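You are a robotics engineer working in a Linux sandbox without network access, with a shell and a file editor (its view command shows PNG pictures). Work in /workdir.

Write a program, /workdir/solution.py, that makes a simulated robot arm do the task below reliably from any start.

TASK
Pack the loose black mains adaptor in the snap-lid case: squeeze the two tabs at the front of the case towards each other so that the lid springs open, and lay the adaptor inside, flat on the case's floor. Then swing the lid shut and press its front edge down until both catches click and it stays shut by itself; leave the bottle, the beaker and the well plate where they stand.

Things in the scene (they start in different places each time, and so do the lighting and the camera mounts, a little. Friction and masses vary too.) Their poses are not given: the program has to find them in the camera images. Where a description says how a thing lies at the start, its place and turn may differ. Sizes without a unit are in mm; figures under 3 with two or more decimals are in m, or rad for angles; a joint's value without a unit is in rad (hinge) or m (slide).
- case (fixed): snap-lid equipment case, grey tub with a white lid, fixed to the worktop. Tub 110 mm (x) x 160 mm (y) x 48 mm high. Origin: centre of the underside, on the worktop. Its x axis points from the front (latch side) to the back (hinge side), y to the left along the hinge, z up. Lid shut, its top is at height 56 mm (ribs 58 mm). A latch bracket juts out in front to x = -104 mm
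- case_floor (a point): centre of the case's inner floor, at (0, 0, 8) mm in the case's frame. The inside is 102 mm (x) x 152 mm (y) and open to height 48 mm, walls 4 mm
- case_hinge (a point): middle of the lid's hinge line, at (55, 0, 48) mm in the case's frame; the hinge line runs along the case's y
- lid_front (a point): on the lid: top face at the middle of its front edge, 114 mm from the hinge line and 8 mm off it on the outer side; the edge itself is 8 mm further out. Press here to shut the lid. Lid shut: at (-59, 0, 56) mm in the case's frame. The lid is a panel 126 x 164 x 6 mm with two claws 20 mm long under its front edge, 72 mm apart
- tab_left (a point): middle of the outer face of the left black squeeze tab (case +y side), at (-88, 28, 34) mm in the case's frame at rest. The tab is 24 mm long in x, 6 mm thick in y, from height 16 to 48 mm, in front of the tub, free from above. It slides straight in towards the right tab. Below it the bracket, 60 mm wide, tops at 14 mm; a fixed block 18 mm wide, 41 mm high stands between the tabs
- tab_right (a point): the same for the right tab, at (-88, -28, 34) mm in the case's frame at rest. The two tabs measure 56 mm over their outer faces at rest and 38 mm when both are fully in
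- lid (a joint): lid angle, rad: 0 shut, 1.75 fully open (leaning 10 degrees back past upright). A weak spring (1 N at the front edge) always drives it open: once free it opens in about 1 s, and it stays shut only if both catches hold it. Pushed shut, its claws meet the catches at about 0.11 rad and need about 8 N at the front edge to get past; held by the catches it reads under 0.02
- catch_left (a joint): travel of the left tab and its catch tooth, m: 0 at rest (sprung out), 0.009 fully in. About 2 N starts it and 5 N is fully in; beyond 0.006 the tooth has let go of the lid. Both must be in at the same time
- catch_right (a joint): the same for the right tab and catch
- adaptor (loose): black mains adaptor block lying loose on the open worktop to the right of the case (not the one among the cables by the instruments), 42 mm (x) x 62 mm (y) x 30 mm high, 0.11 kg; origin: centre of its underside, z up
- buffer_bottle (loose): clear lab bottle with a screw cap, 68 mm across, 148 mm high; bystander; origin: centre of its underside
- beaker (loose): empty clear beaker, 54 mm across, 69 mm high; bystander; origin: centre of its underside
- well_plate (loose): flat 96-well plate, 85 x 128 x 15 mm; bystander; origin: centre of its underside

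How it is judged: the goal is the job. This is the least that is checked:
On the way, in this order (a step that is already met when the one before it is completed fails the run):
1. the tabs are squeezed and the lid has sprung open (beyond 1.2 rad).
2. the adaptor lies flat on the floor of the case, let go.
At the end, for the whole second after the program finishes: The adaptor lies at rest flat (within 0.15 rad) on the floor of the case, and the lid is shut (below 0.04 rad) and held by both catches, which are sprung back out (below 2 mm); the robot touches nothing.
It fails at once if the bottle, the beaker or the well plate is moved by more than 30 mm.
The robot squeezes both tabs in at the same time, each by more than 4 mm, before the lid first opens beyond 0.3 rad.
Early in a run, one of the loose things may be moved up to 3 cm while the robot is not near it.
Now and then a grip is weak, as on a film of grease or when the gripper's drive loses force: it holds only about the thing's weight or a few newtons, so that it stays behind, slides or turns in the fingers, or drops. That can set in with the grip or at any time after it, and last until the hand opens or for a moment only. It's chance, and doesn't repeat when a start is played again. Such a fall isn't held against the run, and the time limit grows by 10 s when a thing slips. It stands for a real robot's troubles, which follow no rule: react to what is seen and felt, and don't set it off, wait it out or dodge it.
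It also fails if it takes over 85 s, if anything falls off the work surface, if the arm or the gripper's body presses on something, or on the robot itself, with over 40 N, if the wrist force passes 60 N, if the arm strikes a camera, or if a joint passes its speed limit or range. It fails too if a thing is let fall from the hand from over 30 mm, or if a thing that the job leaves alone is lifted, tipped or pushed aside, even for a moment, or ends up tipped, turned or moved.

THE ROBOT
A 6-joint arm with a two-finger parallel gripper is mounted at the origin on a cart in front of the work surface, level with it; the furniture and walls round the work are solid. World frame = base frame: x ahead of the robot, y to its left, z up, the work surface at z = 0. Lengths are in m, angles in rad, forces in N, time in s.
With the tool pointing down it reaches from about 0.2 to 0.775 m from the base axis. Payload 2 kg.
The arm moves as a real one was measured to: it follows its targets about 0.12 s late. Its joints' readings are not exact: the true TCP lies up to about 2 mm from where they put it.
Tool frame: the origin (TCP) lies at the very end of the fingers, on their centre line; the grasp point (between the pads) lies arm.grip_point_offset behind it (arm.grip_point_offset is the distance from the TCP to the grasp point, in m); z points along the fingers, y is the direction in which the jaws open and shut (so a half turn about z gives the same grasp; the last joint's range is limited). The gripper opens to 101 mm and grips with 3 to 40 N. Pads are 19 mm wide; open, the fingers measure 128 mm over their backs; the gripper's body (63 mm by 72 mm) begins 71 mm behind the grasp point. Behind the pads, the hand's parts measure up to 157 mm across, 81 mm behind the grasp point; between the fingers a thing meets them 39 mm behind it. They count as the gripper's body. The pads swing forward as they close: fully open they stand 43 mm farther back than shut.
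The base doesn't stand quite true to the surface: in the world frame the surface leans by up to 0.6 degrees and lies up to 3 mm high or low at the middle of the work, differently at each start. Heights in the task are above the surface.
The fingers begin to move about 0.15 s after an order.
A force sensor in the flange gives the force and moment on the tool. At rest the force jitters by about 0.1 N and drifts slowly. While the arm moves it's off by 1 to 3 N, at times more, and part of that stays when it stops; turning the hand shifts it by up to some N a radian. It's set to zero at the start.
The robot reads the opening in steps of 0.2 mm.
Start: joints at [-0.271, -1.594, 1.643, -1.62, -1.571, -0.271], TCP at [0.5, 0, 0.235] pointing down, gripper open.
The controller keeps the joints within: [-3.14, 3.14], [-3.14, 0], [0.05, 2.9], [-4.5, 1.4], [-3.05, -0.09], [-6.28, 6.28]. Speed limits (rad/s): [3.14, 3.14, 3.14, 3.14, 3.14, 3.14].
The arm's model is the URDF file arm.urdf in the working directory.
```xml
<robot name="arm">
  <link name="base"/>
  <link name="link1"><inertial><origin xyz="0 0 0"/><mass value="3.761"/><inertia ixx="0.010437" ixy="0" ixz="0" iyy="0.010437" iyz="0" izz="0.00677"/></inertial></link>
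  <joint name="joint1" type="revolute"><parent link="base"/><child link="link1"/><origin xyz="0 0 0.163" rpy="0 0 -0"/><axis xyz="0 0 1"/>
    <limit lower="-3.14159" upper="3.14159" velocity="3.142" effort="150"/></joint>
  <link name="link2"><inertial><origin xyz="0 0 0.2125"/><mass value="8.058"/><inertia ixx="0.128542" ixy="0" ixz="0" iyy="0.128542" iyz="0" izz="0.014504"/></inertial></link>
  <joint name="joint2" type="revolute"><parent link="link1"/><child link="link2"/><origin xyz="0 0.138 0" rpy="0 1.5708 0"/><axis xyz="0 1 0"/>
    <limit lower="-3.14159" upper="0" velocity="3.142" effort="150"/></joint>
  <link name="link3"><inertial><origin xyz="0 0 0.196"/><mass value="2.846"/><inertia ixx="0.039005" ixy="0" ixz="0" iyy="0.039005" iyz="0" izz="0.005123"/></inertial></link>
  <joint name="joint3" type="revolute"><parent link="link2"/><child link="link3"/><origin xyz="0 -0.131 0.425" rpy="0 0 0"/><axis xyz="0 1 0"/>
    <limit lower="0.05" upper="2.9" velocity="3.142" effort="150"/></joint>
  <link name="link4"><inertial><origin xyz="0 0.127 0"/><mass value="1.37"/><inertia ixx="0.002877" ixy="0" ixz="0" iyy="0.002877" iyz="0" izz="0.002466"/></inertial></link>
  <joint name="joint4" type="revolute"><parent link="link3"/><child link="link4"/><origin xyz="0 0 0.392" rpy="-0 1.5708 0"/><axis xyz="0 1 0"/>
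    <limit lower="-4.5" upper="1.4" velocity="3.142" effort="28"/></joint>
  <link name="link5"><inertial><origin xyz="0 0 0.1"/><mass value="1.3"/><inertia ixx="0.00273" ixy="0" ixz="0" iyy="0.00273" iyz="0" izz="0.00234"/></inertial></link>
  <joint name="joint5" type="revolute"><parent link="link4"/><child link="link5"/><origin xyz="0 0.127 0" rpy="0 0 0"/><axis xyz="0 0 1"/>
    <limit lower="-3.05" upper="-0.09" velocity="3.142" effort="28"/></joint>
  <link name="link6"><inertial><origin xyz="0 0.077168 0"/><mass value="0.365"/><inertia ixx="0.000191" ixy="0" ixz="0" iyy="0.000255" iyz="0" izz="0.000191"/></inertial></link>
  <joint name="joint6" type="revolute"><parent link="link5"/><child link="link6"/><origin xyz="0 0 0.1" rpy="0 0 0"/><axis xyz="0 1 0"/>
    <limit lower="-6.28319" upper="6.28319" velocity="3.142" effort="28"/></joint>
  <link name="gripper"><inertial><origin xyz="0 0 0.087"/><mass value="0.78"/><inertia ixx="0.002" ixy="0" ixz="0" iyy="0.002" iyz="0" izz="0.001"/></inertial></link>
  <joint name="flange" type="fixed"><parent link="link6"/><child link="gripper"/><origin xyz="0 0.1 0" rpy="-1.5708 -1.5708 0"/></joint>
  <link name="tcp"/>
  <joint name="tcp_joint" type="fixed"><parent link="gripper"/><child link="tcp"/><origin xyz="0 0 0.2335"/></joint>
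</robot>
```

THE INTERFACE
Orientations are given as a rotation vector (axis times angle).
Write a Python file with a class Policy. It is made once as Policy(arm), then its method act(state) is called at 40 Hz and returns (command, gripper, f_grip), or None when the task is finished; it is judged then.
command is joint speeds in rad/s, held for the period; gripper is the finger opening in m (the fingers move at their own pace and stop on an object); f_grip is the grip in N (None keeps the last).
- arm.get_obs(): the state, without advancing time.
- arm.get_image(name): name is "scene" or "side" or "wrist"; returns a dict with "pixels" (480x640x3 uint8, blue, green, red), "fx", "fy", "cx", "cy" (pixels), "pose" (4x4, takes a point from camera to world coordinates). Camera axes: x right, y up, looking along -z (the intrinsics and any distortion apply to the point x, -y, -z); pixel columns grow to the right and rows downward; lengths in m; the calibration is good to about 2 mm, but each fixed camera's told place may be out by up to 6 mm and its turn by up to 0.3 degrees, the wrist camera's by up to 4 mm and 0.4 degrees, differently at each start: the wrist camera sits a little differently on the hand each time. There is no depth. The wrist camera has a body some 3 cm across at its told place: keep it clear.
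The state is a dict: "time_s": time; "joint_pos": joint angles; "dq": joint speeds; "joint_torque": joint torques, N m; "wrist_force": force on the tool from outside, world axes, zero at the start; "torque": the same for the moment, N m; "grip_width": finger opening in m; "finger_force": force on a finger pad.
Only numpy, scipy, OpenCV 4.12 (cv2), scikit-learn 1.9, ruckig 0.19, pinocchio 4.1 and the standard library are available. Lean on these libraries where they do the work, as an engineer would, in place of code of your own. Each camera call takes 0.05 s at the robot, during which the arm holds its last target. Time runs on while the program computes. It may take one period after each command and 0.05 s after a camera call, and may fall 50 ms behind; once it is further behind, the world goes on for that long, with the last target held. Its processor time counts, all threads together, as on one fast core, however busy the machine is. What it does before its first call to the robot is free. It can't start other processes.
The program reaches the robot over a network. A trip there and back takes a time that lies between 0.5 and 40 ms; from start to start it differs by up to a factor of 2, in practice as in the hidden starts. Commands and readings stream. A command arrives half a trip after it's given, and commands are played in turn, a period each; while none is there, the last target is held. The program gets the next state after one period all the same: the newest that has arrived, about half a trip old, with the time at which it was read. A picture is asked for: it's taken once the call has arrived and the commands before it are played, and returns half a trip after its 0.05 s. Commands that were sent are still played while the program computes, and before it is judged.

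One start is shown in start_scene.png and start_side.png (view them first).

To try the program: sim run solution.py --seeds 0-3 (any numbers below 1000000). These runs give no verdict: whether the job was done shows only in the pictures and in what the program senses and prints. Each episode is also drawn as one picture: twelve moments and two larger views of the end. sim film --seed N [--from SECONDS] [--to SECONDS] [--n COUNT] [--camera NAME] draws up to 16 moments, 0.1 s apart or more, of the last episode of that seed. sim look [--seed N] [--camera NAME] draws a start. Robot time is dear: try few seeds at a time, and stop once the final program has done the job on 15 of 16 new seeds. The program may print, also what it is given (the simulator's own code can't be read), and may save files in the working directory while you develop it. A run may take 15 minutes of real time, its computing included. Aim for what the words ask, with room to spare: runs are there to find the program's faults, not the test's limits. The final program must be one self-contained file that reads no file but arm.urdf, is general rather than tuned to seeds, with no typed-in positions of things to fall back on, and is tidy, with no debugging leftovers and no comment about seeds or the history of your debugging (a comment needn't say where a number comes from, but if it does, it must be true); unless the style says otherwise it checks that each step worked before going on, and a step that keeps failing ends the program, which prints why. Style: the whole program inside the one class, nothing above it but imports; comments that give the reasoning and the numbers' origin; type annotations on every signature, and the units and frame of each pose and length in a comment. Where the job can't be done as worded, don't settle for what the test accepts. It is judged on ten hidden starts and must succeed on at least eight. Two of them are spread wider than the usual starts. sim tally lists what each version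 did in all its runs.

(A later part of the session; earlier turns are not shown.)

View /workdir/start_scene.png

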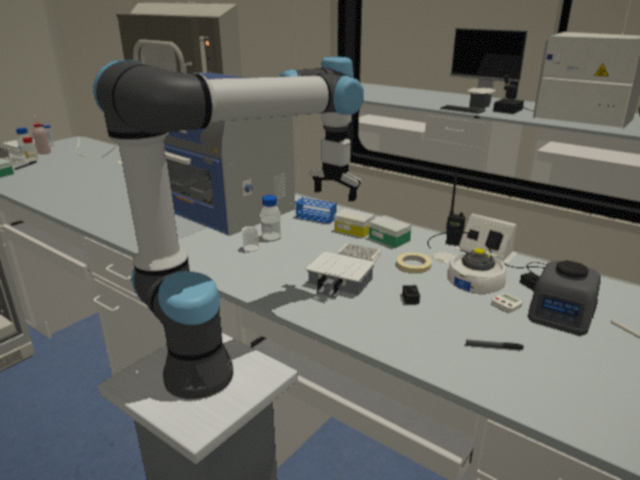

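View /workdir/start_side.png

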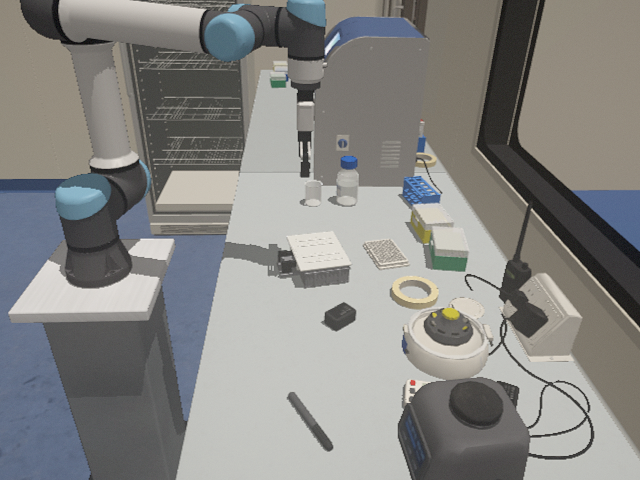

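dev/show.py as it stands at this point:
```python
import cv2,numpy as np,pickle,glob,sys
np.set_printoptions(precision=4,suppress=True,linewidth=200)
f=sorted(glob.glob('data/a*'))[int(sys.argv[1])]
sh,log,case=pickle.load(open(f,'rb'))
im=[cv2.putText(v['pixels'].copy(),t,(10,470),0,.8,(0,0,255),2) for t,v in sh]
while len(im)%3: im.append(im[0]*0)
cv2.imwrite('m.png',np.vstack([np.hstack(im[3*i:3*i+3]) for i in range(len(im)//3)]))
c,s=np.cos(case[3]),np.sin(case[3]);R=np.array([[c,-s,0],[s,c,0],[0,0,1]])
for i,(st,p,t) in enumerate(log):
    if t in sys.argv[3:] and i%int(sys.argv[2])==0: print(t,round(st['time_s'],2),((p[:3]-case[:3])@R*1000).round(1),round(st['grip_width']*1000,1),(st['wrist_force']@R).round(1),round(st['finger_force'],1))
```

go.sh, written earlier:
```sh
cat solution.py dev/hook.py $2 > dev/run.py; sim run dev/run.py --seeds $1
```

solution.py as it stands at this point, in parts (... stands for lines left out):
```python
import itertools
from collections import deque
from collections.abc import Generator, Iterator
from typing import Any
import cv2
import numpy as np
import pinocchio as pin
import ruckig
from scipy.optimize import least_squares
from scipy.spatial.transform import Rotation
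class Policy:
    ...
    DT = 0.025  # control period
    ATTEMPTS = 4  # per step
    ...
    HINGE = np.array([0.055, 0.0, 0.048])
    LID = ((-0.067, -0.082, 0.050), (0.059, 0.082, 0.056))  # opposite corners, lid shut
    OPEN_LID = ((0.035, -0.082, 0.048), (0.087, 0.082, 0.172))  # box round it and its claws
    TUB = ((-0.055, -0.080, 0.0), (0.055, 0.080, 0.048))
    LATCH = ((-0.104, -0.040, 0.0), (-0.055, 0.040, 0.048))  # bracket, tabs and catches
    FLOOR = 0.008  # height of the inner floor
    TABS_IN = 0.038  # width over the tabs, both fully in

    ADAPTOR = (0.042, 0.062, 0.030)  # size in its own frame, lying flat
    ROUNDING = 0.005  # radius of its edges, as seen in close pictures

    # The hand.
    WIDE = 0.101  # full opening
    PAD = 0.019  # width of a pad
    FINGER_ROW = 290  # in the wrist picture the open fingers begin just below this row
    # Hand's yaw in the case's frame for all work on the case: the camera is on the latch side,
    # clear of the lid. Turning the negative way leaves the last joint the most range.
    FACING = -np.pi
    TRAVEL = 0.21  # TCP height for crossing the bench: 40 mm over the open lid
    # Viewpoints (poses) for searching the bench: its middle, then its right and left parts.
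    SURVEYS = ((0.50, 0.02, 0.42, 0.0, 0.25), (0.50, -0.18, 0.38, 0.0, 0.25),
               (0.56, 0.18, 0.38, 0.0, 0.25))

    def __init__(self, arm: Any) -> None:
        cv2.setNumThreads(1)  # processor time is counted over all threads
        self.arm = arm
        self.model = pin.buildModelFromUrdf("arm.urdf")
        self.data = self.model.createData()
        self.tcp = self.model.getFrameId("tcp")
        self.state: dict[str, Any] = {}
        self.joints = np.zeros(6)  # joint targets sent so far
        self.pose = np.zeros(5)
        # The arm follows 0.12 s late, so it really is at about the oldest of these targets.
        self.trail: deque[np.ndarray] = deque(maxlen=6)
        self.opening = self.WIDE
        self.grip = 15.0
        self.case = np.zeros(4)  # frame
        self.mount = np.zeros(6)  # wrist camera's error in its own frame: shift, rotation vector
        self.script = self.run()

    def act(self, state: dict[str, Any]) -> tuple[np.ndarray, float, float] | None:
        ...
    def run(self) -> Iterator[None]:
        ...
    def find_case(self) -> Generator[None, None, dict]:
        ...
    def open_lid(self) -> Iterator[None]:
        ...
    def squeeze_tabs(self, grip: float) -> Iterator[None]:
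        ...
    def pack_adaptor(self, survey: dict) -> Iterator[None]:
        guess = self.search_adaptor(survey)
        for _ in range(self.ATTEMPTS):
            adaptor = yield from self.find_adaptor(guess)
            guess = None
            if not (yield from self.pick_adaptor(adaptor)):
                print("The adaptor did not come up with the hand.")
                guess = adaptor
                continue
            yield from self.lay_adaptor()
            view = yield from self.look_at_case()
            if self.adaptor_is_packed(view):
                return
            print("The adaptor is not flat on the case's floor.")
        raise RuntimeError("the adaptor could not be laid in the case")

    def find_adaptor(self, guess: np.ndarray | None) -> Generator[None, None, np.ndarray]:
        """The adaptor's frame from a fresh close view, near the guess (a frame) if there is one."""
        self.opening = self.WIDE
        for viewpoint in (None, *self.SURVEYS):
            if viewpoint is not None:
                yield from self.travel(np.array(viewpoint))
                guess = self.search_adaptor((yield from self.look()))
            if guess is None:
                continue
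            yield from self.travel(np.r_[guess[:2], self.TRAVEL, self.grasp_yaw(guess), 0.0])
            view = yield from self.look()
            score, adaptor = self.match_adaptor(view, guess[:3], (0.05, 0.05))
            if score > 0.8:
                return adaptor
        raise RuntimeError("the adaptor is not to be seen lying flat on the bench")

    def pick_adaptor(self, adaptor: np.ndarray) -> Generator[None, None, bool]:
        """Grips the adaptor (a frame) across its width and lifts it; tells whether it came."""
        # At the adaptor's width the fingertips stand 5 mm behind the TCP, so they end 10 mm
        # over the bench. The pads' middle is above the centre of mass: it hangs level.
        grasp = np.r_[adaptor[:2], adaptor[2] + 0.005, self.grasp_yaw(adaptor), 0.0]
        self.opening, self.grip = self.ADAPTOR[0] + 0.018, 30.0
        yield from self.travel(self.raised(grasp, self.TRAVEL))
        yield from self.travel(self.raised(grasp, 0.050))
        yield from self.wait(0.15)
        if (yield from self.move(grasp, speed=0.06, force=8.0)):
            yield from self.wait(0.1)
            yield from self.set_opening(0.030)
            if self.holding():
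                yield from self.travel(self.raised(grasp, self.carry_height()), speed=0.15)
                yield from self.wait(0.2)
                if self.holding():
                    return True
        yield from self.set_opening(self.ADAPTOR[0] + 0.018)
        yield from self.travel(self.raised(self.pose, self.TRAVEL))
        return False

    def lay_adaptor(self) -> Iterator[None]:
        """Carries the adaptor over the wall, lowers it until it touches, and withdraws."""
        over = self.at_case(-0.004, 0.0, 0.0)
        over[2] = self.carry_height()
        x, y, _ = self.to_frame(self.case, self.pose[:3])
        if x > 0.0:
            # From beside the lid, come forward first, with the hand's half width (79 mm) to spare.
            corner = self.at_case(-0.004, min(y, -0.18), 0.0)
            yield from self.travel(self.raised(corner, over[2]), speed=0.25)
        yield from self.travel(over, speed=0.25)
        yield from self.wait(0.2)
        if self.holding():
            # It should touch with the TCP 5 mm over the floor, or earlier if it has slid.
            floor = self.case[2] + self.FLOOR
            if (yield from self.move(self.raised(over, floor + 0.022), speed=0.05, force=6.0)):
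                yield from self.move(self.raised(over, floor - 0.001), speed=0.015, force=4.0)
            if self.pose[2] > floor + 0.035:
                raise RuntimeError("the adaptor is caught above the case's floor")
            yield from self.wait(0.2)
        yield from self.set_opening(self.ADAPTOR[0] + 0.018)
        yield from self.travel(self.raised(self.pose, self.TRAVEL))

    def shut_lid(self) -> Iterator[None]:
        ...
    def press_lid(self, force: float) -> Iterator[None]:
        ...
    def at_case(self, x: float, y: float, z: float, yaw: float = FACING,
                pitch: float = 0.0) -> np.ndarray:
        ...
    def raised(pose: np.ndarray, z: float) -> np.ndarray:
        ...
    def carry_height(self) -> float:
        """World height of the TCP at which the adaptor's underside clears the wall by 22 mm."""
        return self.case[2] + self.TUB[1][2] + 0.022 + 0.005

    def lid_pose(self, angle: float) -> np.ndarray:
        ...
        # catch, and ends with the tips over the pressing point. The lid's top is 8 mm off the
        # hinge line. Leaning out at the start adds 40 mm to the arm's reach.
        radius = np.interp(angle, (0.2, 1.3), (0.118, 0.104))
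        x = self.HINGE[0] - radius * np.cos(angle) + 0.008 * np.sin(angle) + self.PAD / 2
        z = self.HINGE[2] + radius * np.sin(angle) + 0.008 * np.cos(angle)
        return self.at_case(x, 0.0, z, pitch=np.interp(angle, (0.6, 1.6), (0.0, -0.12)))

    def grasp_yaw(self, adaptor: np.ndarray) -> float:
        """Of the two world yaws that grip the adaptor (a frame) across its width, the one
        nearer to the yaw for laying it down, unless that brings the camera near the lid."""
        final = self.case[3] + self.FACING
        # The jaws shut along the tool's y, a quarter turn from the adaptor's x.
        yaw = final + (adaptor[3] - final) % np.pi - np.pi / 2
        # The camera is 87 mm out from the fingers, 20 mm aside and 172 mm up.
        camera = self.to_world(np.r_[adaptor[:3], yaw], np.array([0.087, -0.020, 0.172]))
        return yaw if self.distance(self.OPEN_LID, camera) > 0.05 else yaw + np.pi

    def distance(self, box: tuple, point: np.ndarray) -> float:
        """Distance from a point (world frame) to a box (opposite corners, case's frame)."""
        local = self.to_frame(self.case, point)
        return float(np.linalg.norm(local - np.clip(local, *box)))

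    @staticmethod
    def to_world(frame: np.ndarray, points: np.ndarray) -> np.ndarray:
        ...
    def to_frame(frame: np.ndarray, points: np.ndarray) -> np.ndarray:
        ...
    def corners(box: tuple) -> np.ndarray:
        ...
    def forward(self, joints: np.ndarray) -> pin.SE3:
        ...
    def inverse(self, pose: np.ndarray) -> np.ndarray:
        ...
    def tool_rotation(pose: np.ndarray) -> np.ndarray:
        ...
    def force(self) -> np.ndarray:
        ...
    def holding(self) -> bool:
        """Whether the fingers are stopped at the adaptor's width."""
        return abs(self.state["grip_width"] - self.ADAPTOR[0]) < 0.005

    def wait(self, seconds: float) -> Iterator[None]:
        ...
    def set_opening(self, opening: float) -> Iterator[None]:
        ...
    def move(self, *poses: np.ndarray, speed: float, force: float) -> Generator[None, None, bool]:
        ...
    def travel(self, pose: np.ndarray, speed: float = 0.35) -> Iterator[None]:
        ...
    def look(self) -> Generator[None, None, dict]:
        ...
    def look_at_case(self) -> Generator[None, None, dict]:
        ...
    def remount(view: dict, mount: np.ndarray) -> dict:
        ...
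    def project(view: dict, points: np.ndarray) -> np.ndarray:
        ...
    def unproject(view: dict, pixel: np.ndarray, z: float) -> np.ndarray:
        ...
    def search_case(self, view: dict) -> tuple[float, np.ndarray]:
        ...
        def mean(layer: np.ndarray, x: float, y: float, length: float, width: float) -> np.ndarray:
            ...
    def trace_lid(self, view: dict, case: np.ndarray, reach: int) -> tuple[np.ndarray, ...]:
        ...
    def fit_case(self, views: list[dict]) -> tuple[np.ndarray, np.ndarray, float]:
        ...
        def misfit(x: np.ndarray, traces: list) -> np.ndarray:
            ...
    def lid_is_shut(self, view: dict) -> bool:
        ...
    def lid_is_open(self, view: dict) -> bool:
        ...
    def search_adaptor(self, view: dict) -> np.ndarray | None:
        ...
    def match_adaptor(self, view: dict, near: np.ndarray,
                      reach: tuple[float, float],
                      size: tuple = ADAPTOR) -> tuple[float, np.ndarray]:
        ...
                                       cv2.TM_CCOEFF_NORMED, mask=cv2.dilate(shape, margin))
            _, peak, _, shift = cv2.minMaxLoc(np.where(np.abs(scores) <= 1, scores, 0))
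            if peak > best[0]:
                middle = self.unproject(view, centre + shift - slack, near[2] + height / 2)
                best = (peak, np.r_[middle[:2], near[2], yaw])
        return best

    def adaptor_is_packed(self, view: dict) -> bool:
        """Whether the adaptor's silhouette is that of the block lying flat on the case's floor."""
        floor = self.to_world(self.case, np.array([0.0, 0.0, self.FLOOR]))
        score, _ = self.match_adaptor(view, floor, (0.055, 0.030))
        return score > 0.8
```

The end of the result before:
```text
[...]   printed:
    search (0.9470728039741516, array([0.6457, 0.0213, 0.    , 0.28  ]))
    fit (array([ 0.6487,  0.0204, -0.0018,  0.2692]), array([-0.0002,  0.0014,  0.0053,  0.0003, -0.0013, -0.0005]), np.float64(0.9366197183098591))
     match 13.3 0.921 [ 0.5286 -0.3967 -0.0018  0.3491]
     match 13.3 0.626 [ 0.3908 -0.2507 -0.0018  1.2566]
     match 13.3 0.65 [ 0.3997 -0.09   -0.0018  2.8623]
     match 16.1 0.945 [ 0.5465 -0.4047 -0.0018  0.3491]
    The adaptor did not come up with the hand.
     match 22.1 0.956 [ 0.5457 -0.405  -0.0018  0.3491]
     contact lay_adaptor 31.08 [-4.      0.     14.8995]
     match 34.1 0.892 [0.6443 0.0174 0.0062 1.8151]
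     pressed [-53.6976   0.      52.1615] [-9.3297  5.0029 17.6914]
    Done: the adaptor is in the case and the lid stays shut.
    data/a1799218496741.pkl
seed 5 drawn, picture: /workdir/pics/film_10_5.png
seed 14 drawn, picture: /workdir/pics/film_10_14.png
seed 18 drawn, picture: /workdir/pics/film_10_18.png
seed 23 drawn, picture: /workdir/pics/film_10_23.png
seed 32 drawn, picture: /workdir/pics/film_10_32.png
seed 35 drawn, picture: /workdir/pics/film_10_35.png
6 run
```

```bash
cd /workdir; python3 dev/show.py -1 2 pick_adaptor | sed -n 22,60p; python3 dev/show.py -6 2
```

View /workdir/m.png

```text
pick_adaptor 17.27 [-211.6 -382.6   83. ] 60.0 [ 0.8  2.9 -1.9] 0.0
pick_adaptor 17.32 [-211.6 -382.6   71.9] 60.0 [ 2.9  2.9 -2.1] 0.0
pick_adaptor 17.37 [-211.6 -382.6   63.2] 60.0 [ 1.5  1.8 -1.1] 0.0
pick_adaptor 17.42 [-211.6 -382.6   57.1] 60.0 [ 2.5  3.5 -0.8] 0.0
pick_adaptor 17.47 [-211.6 -382.6   53.5] 60.0 [ 1.   3.7 -0.3] 0.0
pick_adaptor 17.52 [-211.6 -382.6   52. ] 60.0 [ 2.8  2.4 -1.4] 0.0
pick_adaptor 17.57 [-211.6 -382.6   51.8] 60.0 [ 2.4  1.1 -2.3] 0.0
pick_adaptor 17.62 [-211.6 -382.6   51.8] 60.0 [ 2.8  1.8 -0.9] 0.0
pick_adaptor 17.67 [-211.6 -382.6   51.8] 60.0 [ 2.3  2.5 -0. ] 0.0
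pick_adaptor 17.72 [-211.6 -382.6   51.8] 60.0 [ 2.2  2.  -0.3] 0.0
pick_adaptor 17.77 [-211.6 -382.6   51.7] 60.0 [2.2 2.5 0.1] 0.0
pick_adaptor 17.82 [-211.6 -382.6   51.2] 60.0 [2.4 2.5 0.3] 0.0
pick_adaptor 17.87 [-211.6 -382.6   49.3] 60.0 [2.5 2.7 0.7] 0.0
pick_adaptor 17.92 [-211.6 -382.6   46.5] 60.0 [2.4 3.  0.7] 0.0
pick_adaptor 17.97 [-211.6 -382.6   43.5] 60.0 [2.6 2.6 0.7] 0.0
pick_adaptor 18.02 [-211.6 -382.6   40.5] 60.0 [2.2 2.9 0.4] 0.0
pick_adaptor 18.07 [-211.6 -382.6   37.5] 60.0 [ 1.6  2.6 -0.1] 0.0
pick_adaptor 18.12 [-211.6 -382.6   34.5] 60.0 [ 2.5  2.4 -0.5] 0.0
pick_adaptor 18.17 [-211.6 -382.6   31.5] 60.0 [2.9 2.7 0.2] 0.0
pick_adaptor 18.22 [-211.6 -382.6   28.5] 60.0 [ 1.9  2.2 -0.4] 0.0
pick_adaptor 18.27 [-211.6 -382.6   25.5] 60.0 [2.3 1.9 0.1] 0.0
pick_adaptor 18.32 [-211.6 -382.6   22.5] 60.0 [ 1.8  2.9 -0.3] 0.0
pick_adaptor 18.37 [-211.6 -382.6   19.5] 60.0 [ 2.5  2.3 -0.3] 0.0
pick_adaptor 18.42 [-211.6 -382.6   16.5] 60.0 [2.8 2.  0. ] 0.0
pick_adaptor 18.47 [-211.6 -382.6   13.5] 60.0 [3.1 1.6 0.1] 0.0
pick_adaptor 18.52 [-211.6 -382.6   10.5] 60.0 [2.9 1.3 0.4] 0.0
pick_adaptor 18.57 [-211.6 -382.6    7.6] 60.0 [2.3 1.9 0.4] 0.0
pick_adaptor 18.62 [-211.6 -382.6    5.6] 60.0 [ 2.4  1.8 -0.2] 0.0
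pick_adaptor 18.67 [-211.6 -382.6    5. ] 60.0 [ 2.5  1.6 -0.8] 0.0
pick_adaptor 18.72 [-211.6 -382.6    5. ] 60.0 [2.4 2.4 0. ] 0.0
pick_adaptor 18.77 [-211.6 -382.6    5. ] 60.0 [ 2.7  2.2 -0.6] 0.0
pick_adaptor 18.82 [-211.6 -382.6    5. ] 60.0 [2.7 1.7 0. ] 0.0
pick_adaptor 18.87 [-211.6 -382.6    5. ] 60.0 [2.6 2.2 0.6] 0.0
pick_adaptor 18.92 [-211.6 -382.6    5. ] 60.0 [2.5 2.4 0.1] 0.0
pick_adaptor 18.97 [-211.6 -382.6    5. ] 60.0 [2.4 1.9 0.1] 0.0
pick_adaptor 19.02 [-211.6 -382.6    5. ] 58.0 [ 2.5  2.1 -0.2] 0.0
pick_adaptor 19.07 [-211.6 -382.6    5. ] 51.8 [ 2.8  2.2 -0.1] 0.0
pick_adaptor 19.12 [-211.6 -382.6    5. ] 45.4 [2.4 1.9 0.2] 0.0
pick_adaptor 19.17 [-211.6 -382.6    5. ] 41.2 [2.9 1.2 1.6] 30.4
```

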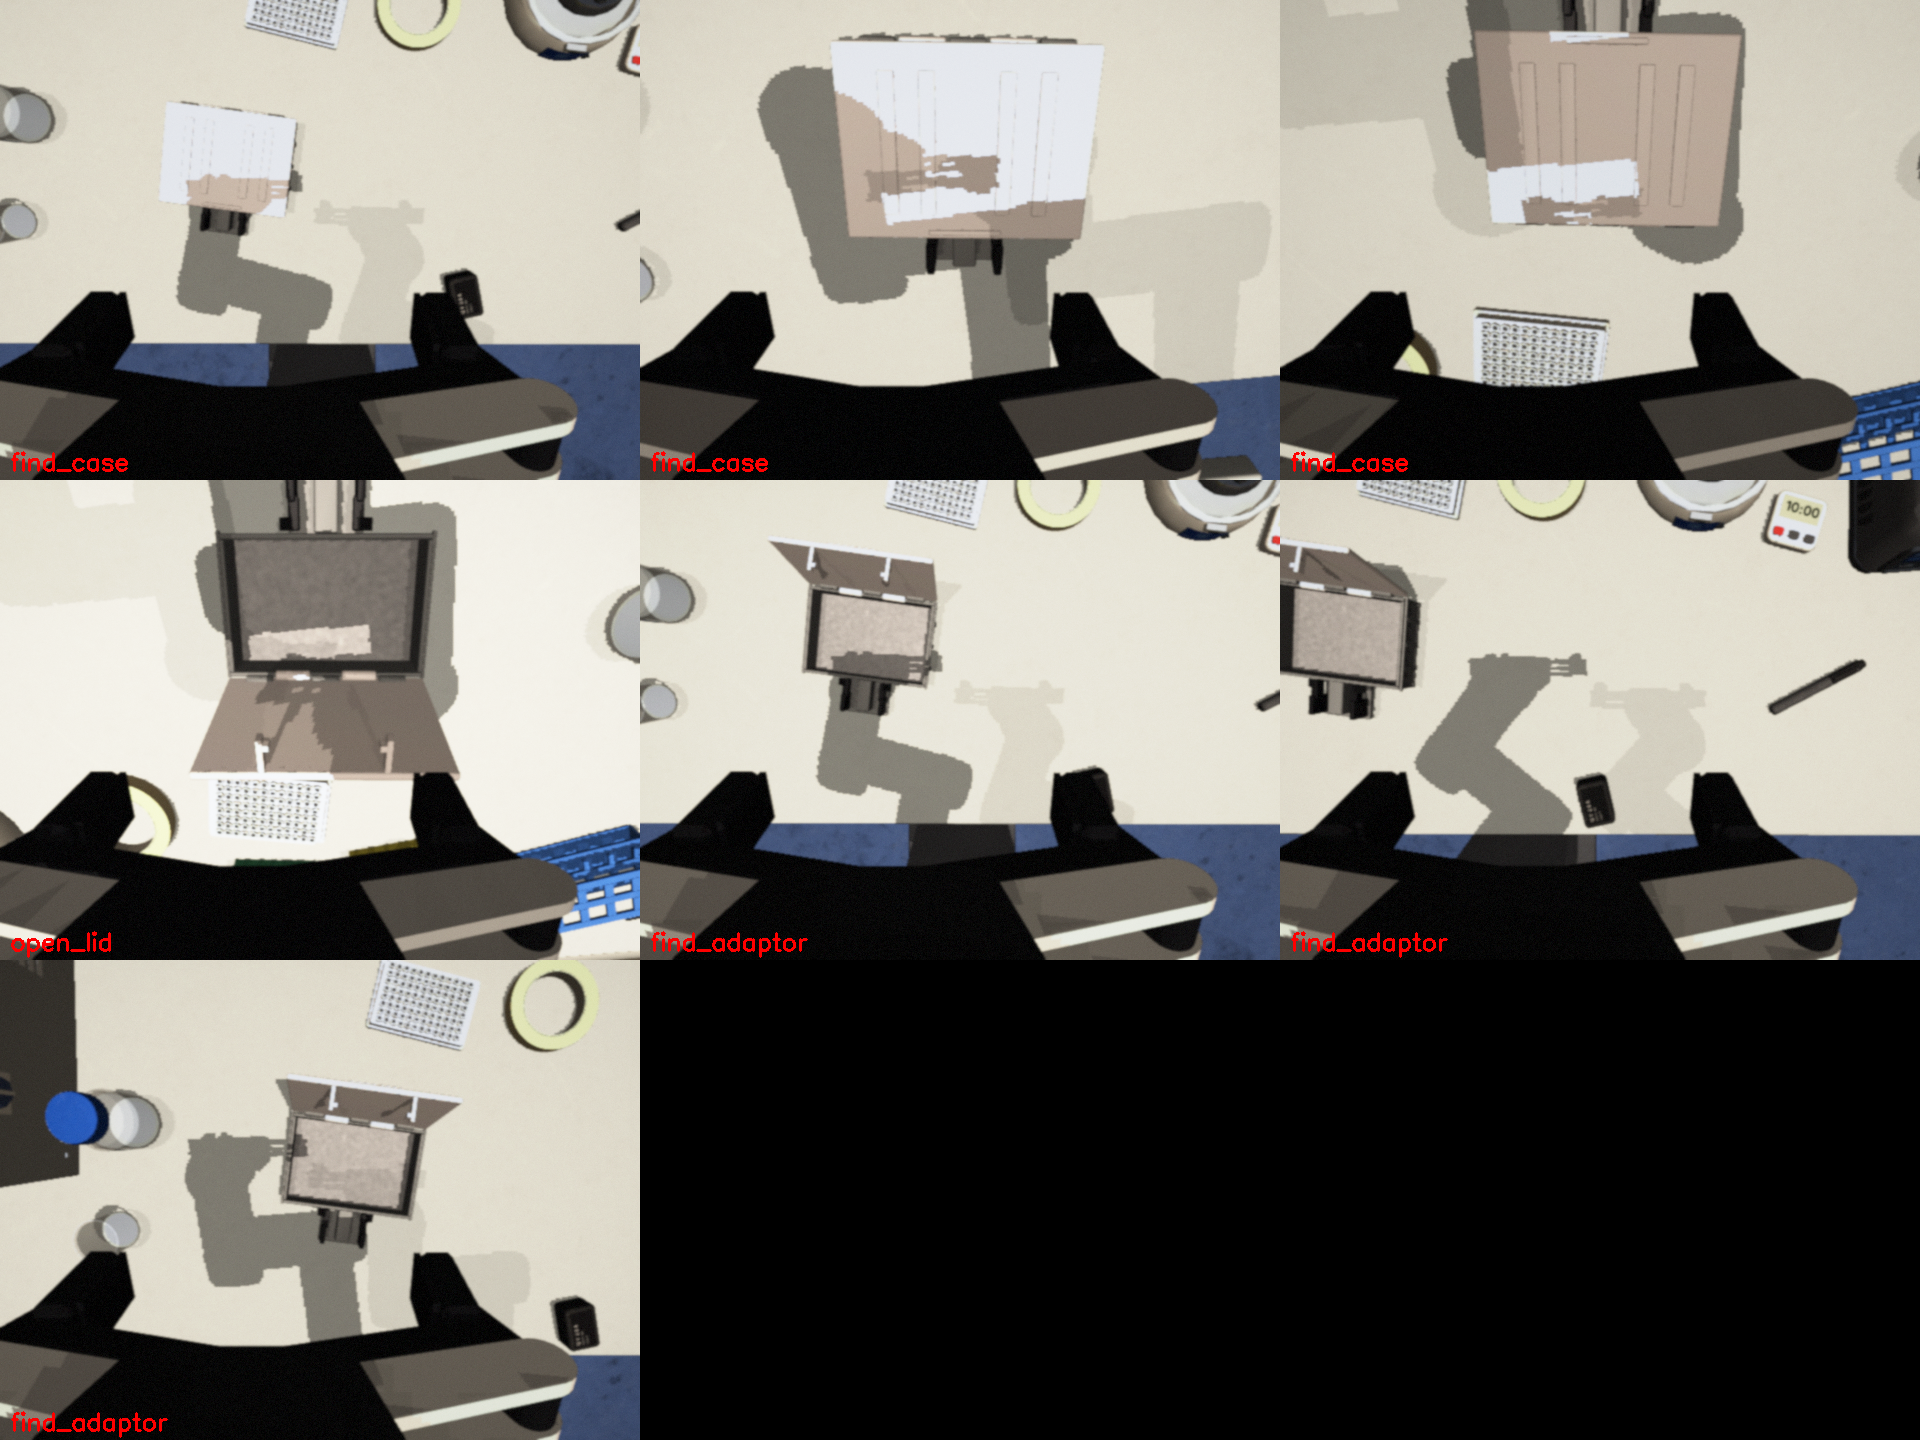

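```bash
cd /workdir; python3 dev/show.py -1 2 pick_adaptor | sed -n 60,80p; python3 - <<'E'
s=open('solution.py').read()
def rep(a,b):
    global s
    assert s.count(a)==1,a
    s=s.replace(a,b)
def between(a,b,new):
    global s
    i=s.index(a);j=s.index(b,i);s=s[:i]+new+s[j:]
between("    # Viewpoints (poses)","    def __init__",'''    # Viewpoints (poses) for searching the bench: all of it from its front edge on, then more to
    # the right, then farther back.
    SURVEYS = ((0.42, 0.0, 0.49, 0.0, 0.3), (0.40, -0.22, 0.42, 0.0, 0.3),
               (0.54, 0.05, 0.46, 0.0, 0.3))

''')
rep('''        self.grip = 15.0
''','''        self.grip = 15.0
        self.span = self.ADAPTOR[0]  # the adaptor's size between the jaws
''')
rep("np.r_[guess[:2], self.TRAVEL, self.grasp_yaw(guess), 0.0]","self.raised(self.choose_grasp(guess)[0], self.TRAVEL)")
between('''        """Grips the adaptor (a frame) across''','''        yield from self.travel(self.raised(grasp, self.TRAVEL))''','''        """Grips the adaptor (a frame) and lifts it; tells whether it came with the hand."""
        grasp, self.span = self.choose_grasp(adaptor)
        self.opening, self.grip = self.span + 2 * self.GAP, 30.0
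''')
s=s.replace("self.set_opening(self.ADAPTOR[0] + 0.018)","self.set_opening(self.span + 2 * self.GAP)")
rep("self.set_opening(0.030)","self.set_opening(self.span - 0.012)")
rep('''self.state["grip_width"] - self.ADAPTOR[0]) < 0.005''','''self.state["grip_width"] - self.span) < 0.005''')
rep('''    FINGER_ROW =''','''    GAP = 0.009  # between each open pad and the adaptor
    BITE = 0.010  # height of the gripping fingertips over the adaptor's underside
    FINGER_ROW =''')
between("    def grasp_yaw","    def distance",'''    def choose_grasp(self, adaptor: np.ndarray) -> tuple[np.ndarray, float]:
        """A pose for gripping the adaptor (a frame) from above, and its size between the jaws.
        First the hand must clear the case, then the narrow way is best, then the least turning."""
        final = self.case[3] + self.FACING
        options = []
        for quarter in range(4):
            # The jaws shut along the tool's y: at the adaptor's own yaw they take its length.
            yaw = final + (adaptor[3] + quarter * np.pi / 2 - final + np.pi) % (2 * np.pi) - np.pi
            span = self.ADAPTOR[1 - quarter % 2]
            jaw = span / 2 + self.GAP
            # Balls (centre, radius) round the open fingers, their links and the camera, placed
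            # from the adaptor's origin with the hand's yaw.
            balls = [((0.0, side * (jaw + 0.007), 0.030), 0.011) for side in (1, -1)]
            balls += [((0.0, side * (jaw + 0.012), 0.085), 0.022) for side in (1, -1)]
            balls += [((0.087, -0.020, 0.175), 0.030)]
            room = min(self.distance(box, self.to_world(np.r_[adaptor[:3], yaw], centre)) - radius
                       for centre, radius in balls for box in (self.TUB, self.LATCH, self.OPEN_LID))
            options.append((-min(room, 0.005), span, abs(yaw - final), yaw))
        _, span, _, yaw = min(options)
        # The pads' middle is above the adaptor's centre of mass, so it hangs level.
        return np.r_[adaptor[:2], adaptor[2] + self.tcp_height(span), yaw, 0.0], span

    def tcp_height(self, span: float) -> float:
        """Height of the TCP over the underside of the adaptor, gripped across `span`."""
        # The pads swing on an arc; 51 mm is the radius that sets them back 43 mm when fully open.
        return self.BITE - (0.051 - np.sqrt(0.051**2 - (span / 2) ** 2))

''')
rep("0.022 + 0.005","0.022 + self.tcp_height(self.span)")
between("            # It should touch with","            yield from self.wait(0.2)\n        yield from self.set_opening",'''            # It touches early if it has slid in the fingers, so the whole way down is felt.
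            down = self.case[2] + self.FLOOR + self.tcp_height(self.span)
            if (yield from self.move(self.raised(over, down + 0.012), speed=0.06, force=6.0)):
                yield from self.move(self.raised(over, down - 0.006), speed=0.015, force=4.0)
            if self.pose[2] > down + 0.028:  # it must not fall 30 mm
                raise RuntimeError("the adaptor is caught above the case's floor")
''')
between("    def adaptor_is_packed","        floor = self.to_world",'''    def adaptor_is_packed(self, view: dict) -> bool:
        """Whether the case holds the silhouette of the adaptor lying flat, not on a side or end."""
''')
s=s[:s.index("        floor = self.to_world(self.case, np.array([0.0, 0.0, self.FLOOR]))")]+'''        # Above the adaptor's height the dark walls are painted out, so that they don't merge
        # with it if it lies against one.
        top = self.FLOOR + self.ADAPTOR[2]
        inside = self.corners(((-0.051, -0.076, top), (0.051, 0.076, top)))
        outline = self.project(view, self.to_world(self.case, inside)).round().astype(np.int32)
        keep = cv2.fillConvexPoly(np.zeros_like(view["pixels"]), cv2.convexHull(outline), (1, 1, 1))
        view = {**view, "pixels": np.where(keep, view["pixels"], np.uint8(255))}
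        floor = self.to_world(self.case, np.array([0.0, 0.0, self.FLOOR]))
        x, y, z = self.ADAPTOR
        flat, *others = (self.match_adaptor(view, floor, (0.058, 0.033), size)[0]
                         for size in ((x, y, z), (z, y, x), (x, z, y)))
        return flat > max(0.72, *others)
'''
open('solution.py','w').write(s)
E
cat > dev/drop.py <<'E'

B2=Policy
class Policy(B2):
    def act(s,st):
        r=super().act(st)
        if r is None: return r
        if not hasattr(s,'t0') and s.log[-1][2]=='lay_adaptor' and s.to_frame(s.case,s.pose[:3])[1]>float(open('dev/dropy').read()): s.t0=st['time_s']; print('DROP',s.t0)
        if hasattr(s,'t0') and st['time_s']<s.t0+0.3: return r[0],0.046,r[2]
        return r
E
echo -0.2 > dev/dropy; sh dev/go.sh 5 dev/drop.py;  echo -0.135 > dev/dropy; sh dev/go.sh 7 dev/drop.py; echo -0.085 > dev/dropy; sh dev/go.sh 9 dev/drop.py; echo -0.11 > dev/dropy; sh dev/go.sh 10 dev/drop.py
```

```text
pick_adaptor 19.17 [-211.6 -382.6    5. ] 41.2 [2.9 1.2 1.6] 30.4
pick_adaptor 19.22 [-211.6 -382.6    5. ] 41.2 [2.6 1.9 3.3] 30.9
pick_adaptor 19.27 [-211.6 -382.6    5. ] 41.2 [2.6 2.2 2.7] 30.8
pick_adaptor 19.32 [-211.6 -382.6    5.2] 41.2 [2.6 2.  2.8] 30.8
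pick_adaptor 19.37 [-211.6 -382.6    6.3] 41.6 [ 2.6  2.2 -0.7] 15.9
pick_adaptor 19.42 [-211.6 -382.6    9.5] 41.8 [ 2.8  2.  -0.8] 6.8
pick_adaptor 19.47 [-211.6 -382.6   14.9] 41.8 [ 2.8  1.6 -1.6] 5.9
pick_adaptor 19.52 [-211.6 -382.6   21.9] 41.8 [ 2.6  1.8 -1.6] 5.5
pick_adaptor 19.57 [-211.6 -382.6   29.4] 41.8 [ 2.8  2.1 -1.8] 4.7
pick_adaptor 19.62 [-211.6 -382.6   36.9] 41.8 [ 2.3  1.7 -1.5] 5.3
pick_adaptor 19.67 [-211.6 -382.6   44.4] 41.6 [ 1.3  2.  -1.4] 5.5
pick_adaptor 19.72 [-211.6 -382.6   51.9] 34.6 [ 3.1  2.9 -0.4] 0.0
pick_adaptor 19.77 [-211.6 -382.6   59.3] 30.2 [3.  3.4 0.6] 0.0
pick_adaptor 19.82 [-211.6 -382.6   66.1] 30.0 [ 3.1  2.6 -0. ] 0.0
pick_adaptor 19.87 [-211.6 -382.6   71.2] 30.0 [2.2 4.  0.3] 0.0
pick_adaptor 19.92 [-211.6 -382.6   74. ] 30.0 [ 1.9  3.1 -0.4] 0.0
pick_adaptor 19.97 [-211.6 -382.6   74.9] 30.0 [1.9 1.6 1. ] 0.0
pick_adaptor 20.02 [-211.6 -382.6   75. ] 30.0 [ 2.8  2.3 -0.4] 0.0
pick_adaptor 20.07 [-211.6 -382.6   75. ] 30.0 [ 2.5  2.5 -0.2] 0.0
pick_adaptor 20.12 [-211.6 -382.6   75. ] 30.0 [ 2.2  2.5 -0.4] 0.0
pick_adaptor 20.17 [-211.6 -382.6   75. ] 30.0 [1.9 2.  0.2] 0.0
seed 5: ran (53.91 s, 1.82 s of it while the program computed)
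  peaks (forces smoothed over 0.04 s; joint_speed as a share of its limit): {'wrist_N': 20.02, 'joint_speed': 0.69}
  printed:
    search (0.9329864382743835, array([ 0.5663,  0.1244,  0.    , -0.12  ]))
    fit (array([ 0.5624,  0.1261, -0.0033, -0.1346]), array([-0.001 , -0.0023,  0.0016, -0.0024,  0.0004,  0.    ]), np.float64(0.8435374149659864))
     match 13.8 0.88 [ 0.3717 -0.1967 -0.0033  1.8151]
     match 16.0 0.902 [ 0.3445 -0.1879 -0.0033  1.8151]
    DROP 21.125
    The adaptor is not flat on the case's floor.
     match 28.5 0.858 [ 0.4435 -0.0245 -0.0033  1.6755]
     match 31.3 0.897 [ 0.4437 -0.0262 -0.0033  1.6755]
     contact lay_adaptor 38.73 [-4.     -0.     15.2503]
     match 41.7 0.925 [0.5575 0.1267 0.0047 1.3963]
     match 41.7 0.726 [0.5559 0.1203 0.0047 1.4661]
     match 41.7 0.732 [0.5648 0.1258 0.0047 1.4661]
     pressed [-53.6631  -0.      53.0478] [-6.2241 -6.7307 19.1713]
    Done: the adaptor is in the case and the lid stays shut.
    data/a1799218786938.pkl
seed 5 drawn, picture: /workdir/pics/film_11_5.png
1 run
seed 7: ran (59.03 s, 2.0 s of it while the program computed)
  peaks (forces smoothed over 0.04 s; joint_speed as a share of its limit): {'wrist_N': 21.65, 'joint_speed': 0.7}
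  printed:
    search (1.0, array([ 0.5543,  0.1535,  0.    , -0.16  ]))
    fit (array([ 0.5558,  0.1539, -0.0001, -0.1635]), array([0.0015, 0.0009, 0.0005, 0.    , 0.0003, 0.0003]), np.float64(0.7814569536423841))
     match 13.8 0.915 [ 0.4559 -0.1351 -0.0001  1.4661]
     match 15.7 0.947 [ 0.4419 -0.1428 -0.0001  1.3963]
    DROP 20.775
    The adaptor is not flat on the case's floor.
     match 27.8 0.92 [ 0.5334  0.054  -0.0001  1.3963]
     match 27.8 0.607 [ 0.643   0.107  -0.0001  0.1396]
     match 30.2 0.834 [ 0.5346  0.0556 -0.0001  1.3963]
    The adaptor did not come up with the hand.
     match 36.0 0.84 [ 0.5346  0.0556 -0.0001  1.3963]
     contact lay_adaptor 43.69 [-4.     -0.      9.2714]
     match 46.7 0.959 [0.5501 0.1548 0.0079 3.002 ]
     match 46.7 0.783 [0.5438 0.1551 0.0079 3.002 ]
     match 46.7 0.684 [0.5443 0.1469 0.0079 1.5359]
     pressed [-53.717   -0.      51.5704] [-13.6736  -3.2027  19.5094]
    Done: the adaptor is in the case and the lid stays shut.
    data/a1799218992925.pkl
seed 7 drawn, picture: /workdir/pics/film_12_7.png
1 run
seed 9: ran (31.87 s, 0.84 s of it while the program computed)
  peaks (forces smoothed over 0.04 s; joint_speed as a share of its limit): {'wrist_N': 9.36, 'joint_speed': 0.65}
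  printed:
    search (0.9584711194038391, array([0.5925, 0.0564, 0.    , 0.16  ]))
    fit (array([ 0.5904,  0.0579, -0.0027,  0.164 ]), array([-0.0016, -0.0012,  0.0018,  0.0009, -0.    , -0.0002]), np.float64(0.9305555555555556))
     match 13.7 0.946 [ 0.6124 -0.1829 -0.0027  1.0472]
     match 15.4 0.967 [ 0.6278 -0.1725 -0.0027  1.0472]
    DROP 20.3917
     match 23.9 0.668 [0.6016 0.0468 0.0053 1.117 ]
     match 23.9 0.892 [0.6021 0.0479 0.0053 1.0472]
     match 23.9 0.796 [0.5913 0.0523 0.0053 2.5831]
    The adaptor is not flat on the case's floor.
    Giving up: the adaptor is not to be seen lying flat on the bench
    data/a1799219121077.pkl
seed 9 drawn, picture: /workdir/pics/film_13_9.png
1 run
seed 10: ran (36.96 s, 1.57 s of it while the program computed)
  peaks (forces smoothed over 0.04 s; joint_speed as a share of its limit): {'wrist_N': 9.61, 'joint_speed': 0.71}
  printed:
    search (1.0, array([ 0.5087,  0.1451,  0.    , -0.2   ]))
    fit (array([ 0.5092,  0.1401, -0.0009, -0.2117]), array([ 0.003 ,  0.0028,  0.0026, -0.0022, -0.0016, -0.0003]), np.float64(0.86))
     match 13.8 0.941 [ 0.4486 -0.2795 -0.0009  1.4661]
     match 16.0 0.933 [ 0.4544 -0.3016 -0.0009  1.4661]
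    DROP 22.35
    The adaptor is not flat on the case's floor.
     match 29.2 0.738 [ 0.4948  0.0319 -0.0009  1.6057]
     match 31.0 0.848 [ 0.4951  0.0365 -0.0009  1.4661]
     match 33.4 0.752 [ 0.4949  0.0348 -0.0009  1.6057]
     match 35.6 0.738 [ 0.4944  0.0325 -0.0009  1.3963]
    Giving up: the adaptor is not to be seen lying flat on the bench
    data/a1799219263089.pkl
seed 10 drawn, picture: /workdir/pics/film_14_10.png
1 run
```

```bash
cd /workdir; python3 dev/show.py -3 3 pick_adaptor | awk '$2>31.8 && $2<34.5'; python3 - <<'E'
import cv2,numpy as np,pickle,glob
out=[]
for f,idx in zip(sorted(glob.glob('data/a*'))[-3:],([6,7,9],[4,5,6],[5,6,7])):
    sh,log,case=pickle.load(open(f,'rb')); out.append(np.hstack([sh[i][1]['pixels'][:380] for i in idx]))
cv2.imwrite('m.png',np.vstack(out))
E
```

View /workdir/m.png

```text
pick_adaptor 31.83 [  -4.9 -100.4   43.3] 80.0 [-1.2 -4.   0.5] 0.0
pick_adaptor 31.91 [  -4.9 -100.4   38.8] 80.0 [-1.1 -3.7  0.1] 0.0
pick_adaptor 31.98 [  -4.9 -100.4   34.3] 80.0 [-1.3 -4.2 -0.4] 0.0
pick_adaptor 32.06 [  -4.9 -100.4   29.8] 80.0 [-1.  -4.4  0.6] 0.0
pick_adaptor 32.13 [  -4.9 -100.4   25.3] 80.0 [-1.  -3.9  0.1] 0.0
pick_adaptor 32.21 [  -4.9 -100.4   20.8] 80.0 [-1.3 -4.1  0.5] 0.0
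pick_adaptor 32.28 [  -4.9 -100.4   16.3] 80.0 [-1.2 -3.9 -0.4] 0.0
pick_adaptor 32.36 [  -4.9 -100.4   11.8] 80.0 [-1.7 -4.3  0.2] 0.0
pick_adaptor 32.43 [  -4.9 -100.4    7.3] 80.0 [-1.1 -4.1  0.2] 0.0
pick_adaptor 32.51 [  -4.9 -100.4    2.9] 80.0 [-1.7 -4.  -0.2] 0.0
pick_adaptor 32.58 [  -4.9 -100.4   -0.1] 80.0 [-1.3 -4.6 -0.3] 0.0
pick_adaptor 32.66 [  -4.9 -100.4   -0.5] 80.0 [-1.2 -4.5  0.5] 0.0
pick_adaptor 32.73 [  -4.9 -100.4   -0.5] 80.0 [-0.8 -4.3 -0.2] 0.0
pick_adaptor 32.81 [  -4.9 -100.4   -0.5] 80.0 [-0.9 -4.6 -0.3] 0.0
pick_adaptor 32.88 [  -4.9 -100.4   -0.5] 80.0 [-1.  -4.7  0.1] 0.0
pick_adaptor 32.96 [  -4.9 -100.4   -0.5] 78.0 [-0.9 -4.5 -0.3] 0.0
pick_adaptor 33.03 [  -4.9 -100.4   -0.5] 68.6 [-0.9 -4.2 -0.1] 0.0
pick_adaptor 33.11 [  -4.9 -100.4   -0.5] 61.4 [-0.1 -3.8  1.9] 33.0
pick_adaptor 33.18 [  -4.9 -100.4   -0.5] 61.4 [-1.1 -4.4  4.3] 33.5
pick_adaptor 33.26 [  -4.9 -100.4   -0.3] 61.4 [-0.9 -4.8  3. ] 33.3
pick_adaptor 33.33 [  -4.9 -100.4    2.1] 62.0 [-0.6 -4.5 -0.3] 4.9
pick_adaptor 33.41 [  -4.9 -100.4    9.4] 62.0 [-0.2 -4.4 -1. ] 2.9
pick_adaptor 33.48 [  -4.9 -100.4   20.1] 62.0 [-0.3 -4.1 -1.6] 2.7
pick_adaptor 33.56 [  -4.9 -100.4   31.4] 62.0 [-0.7 -4.4 -1.6] 2.2
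pick_adaptor 33.63 [  -4.9 -100.4   42.6] 60.0 [-2.  -4.7 -1. ] 0.0
pick_adaptor 33.71 [  -4.9 -100.4   53.8] 50.2 [-1.3 -4.2 -0.9] 0.0
pick_adaptor 33.78 [  -4.9 -100.4   63.4] 50.0 [-1.6 -4.5  0.7] 0.0
pick_adaptor 33.86 [  -4.9 -100.4   68.5] 50.0 [-2.5 -4.6  0.9] 0.0
pick_adaptor 33.93 [  -4.9 -100.4   69.5] 50.0 [-1.2 -3.9 -0.5] 0.0
pick_adaptor 34.01 [  -4.9 -100.4   69.5] 50.0 [-1.3 -4.3 -0. ] 0.0
pick_adaptor 34.08 [  -4.9 -100.4   69.5] 50.0 [-0.8 -4.3 -0. ] 0.0
pick_adaptor 34.16 [  -4.9 -100.4   69.5] 50.0 [-0.9 -4.1  0. ] 0.0
pick_adaptor 34.23 [  -4.9 -100.4   69.5] 50.0 [-0.9 -4.5 -0.2] 0.0
pick_adaptor 34.31 [  -4.9 -100.4   69.5] 50.0 [-0.9 -4.1 -0.3] 0.0
pick_adaptor 34.38 [  -4.9 -100.4   69.5] 55.0 [-1.  -4.5 -0.1] 0.0
pick_adaptor 34.46 [  -4.9 -100.4   69.5] 64.6 [-1.1 -4.5  0. ] 0.0
```

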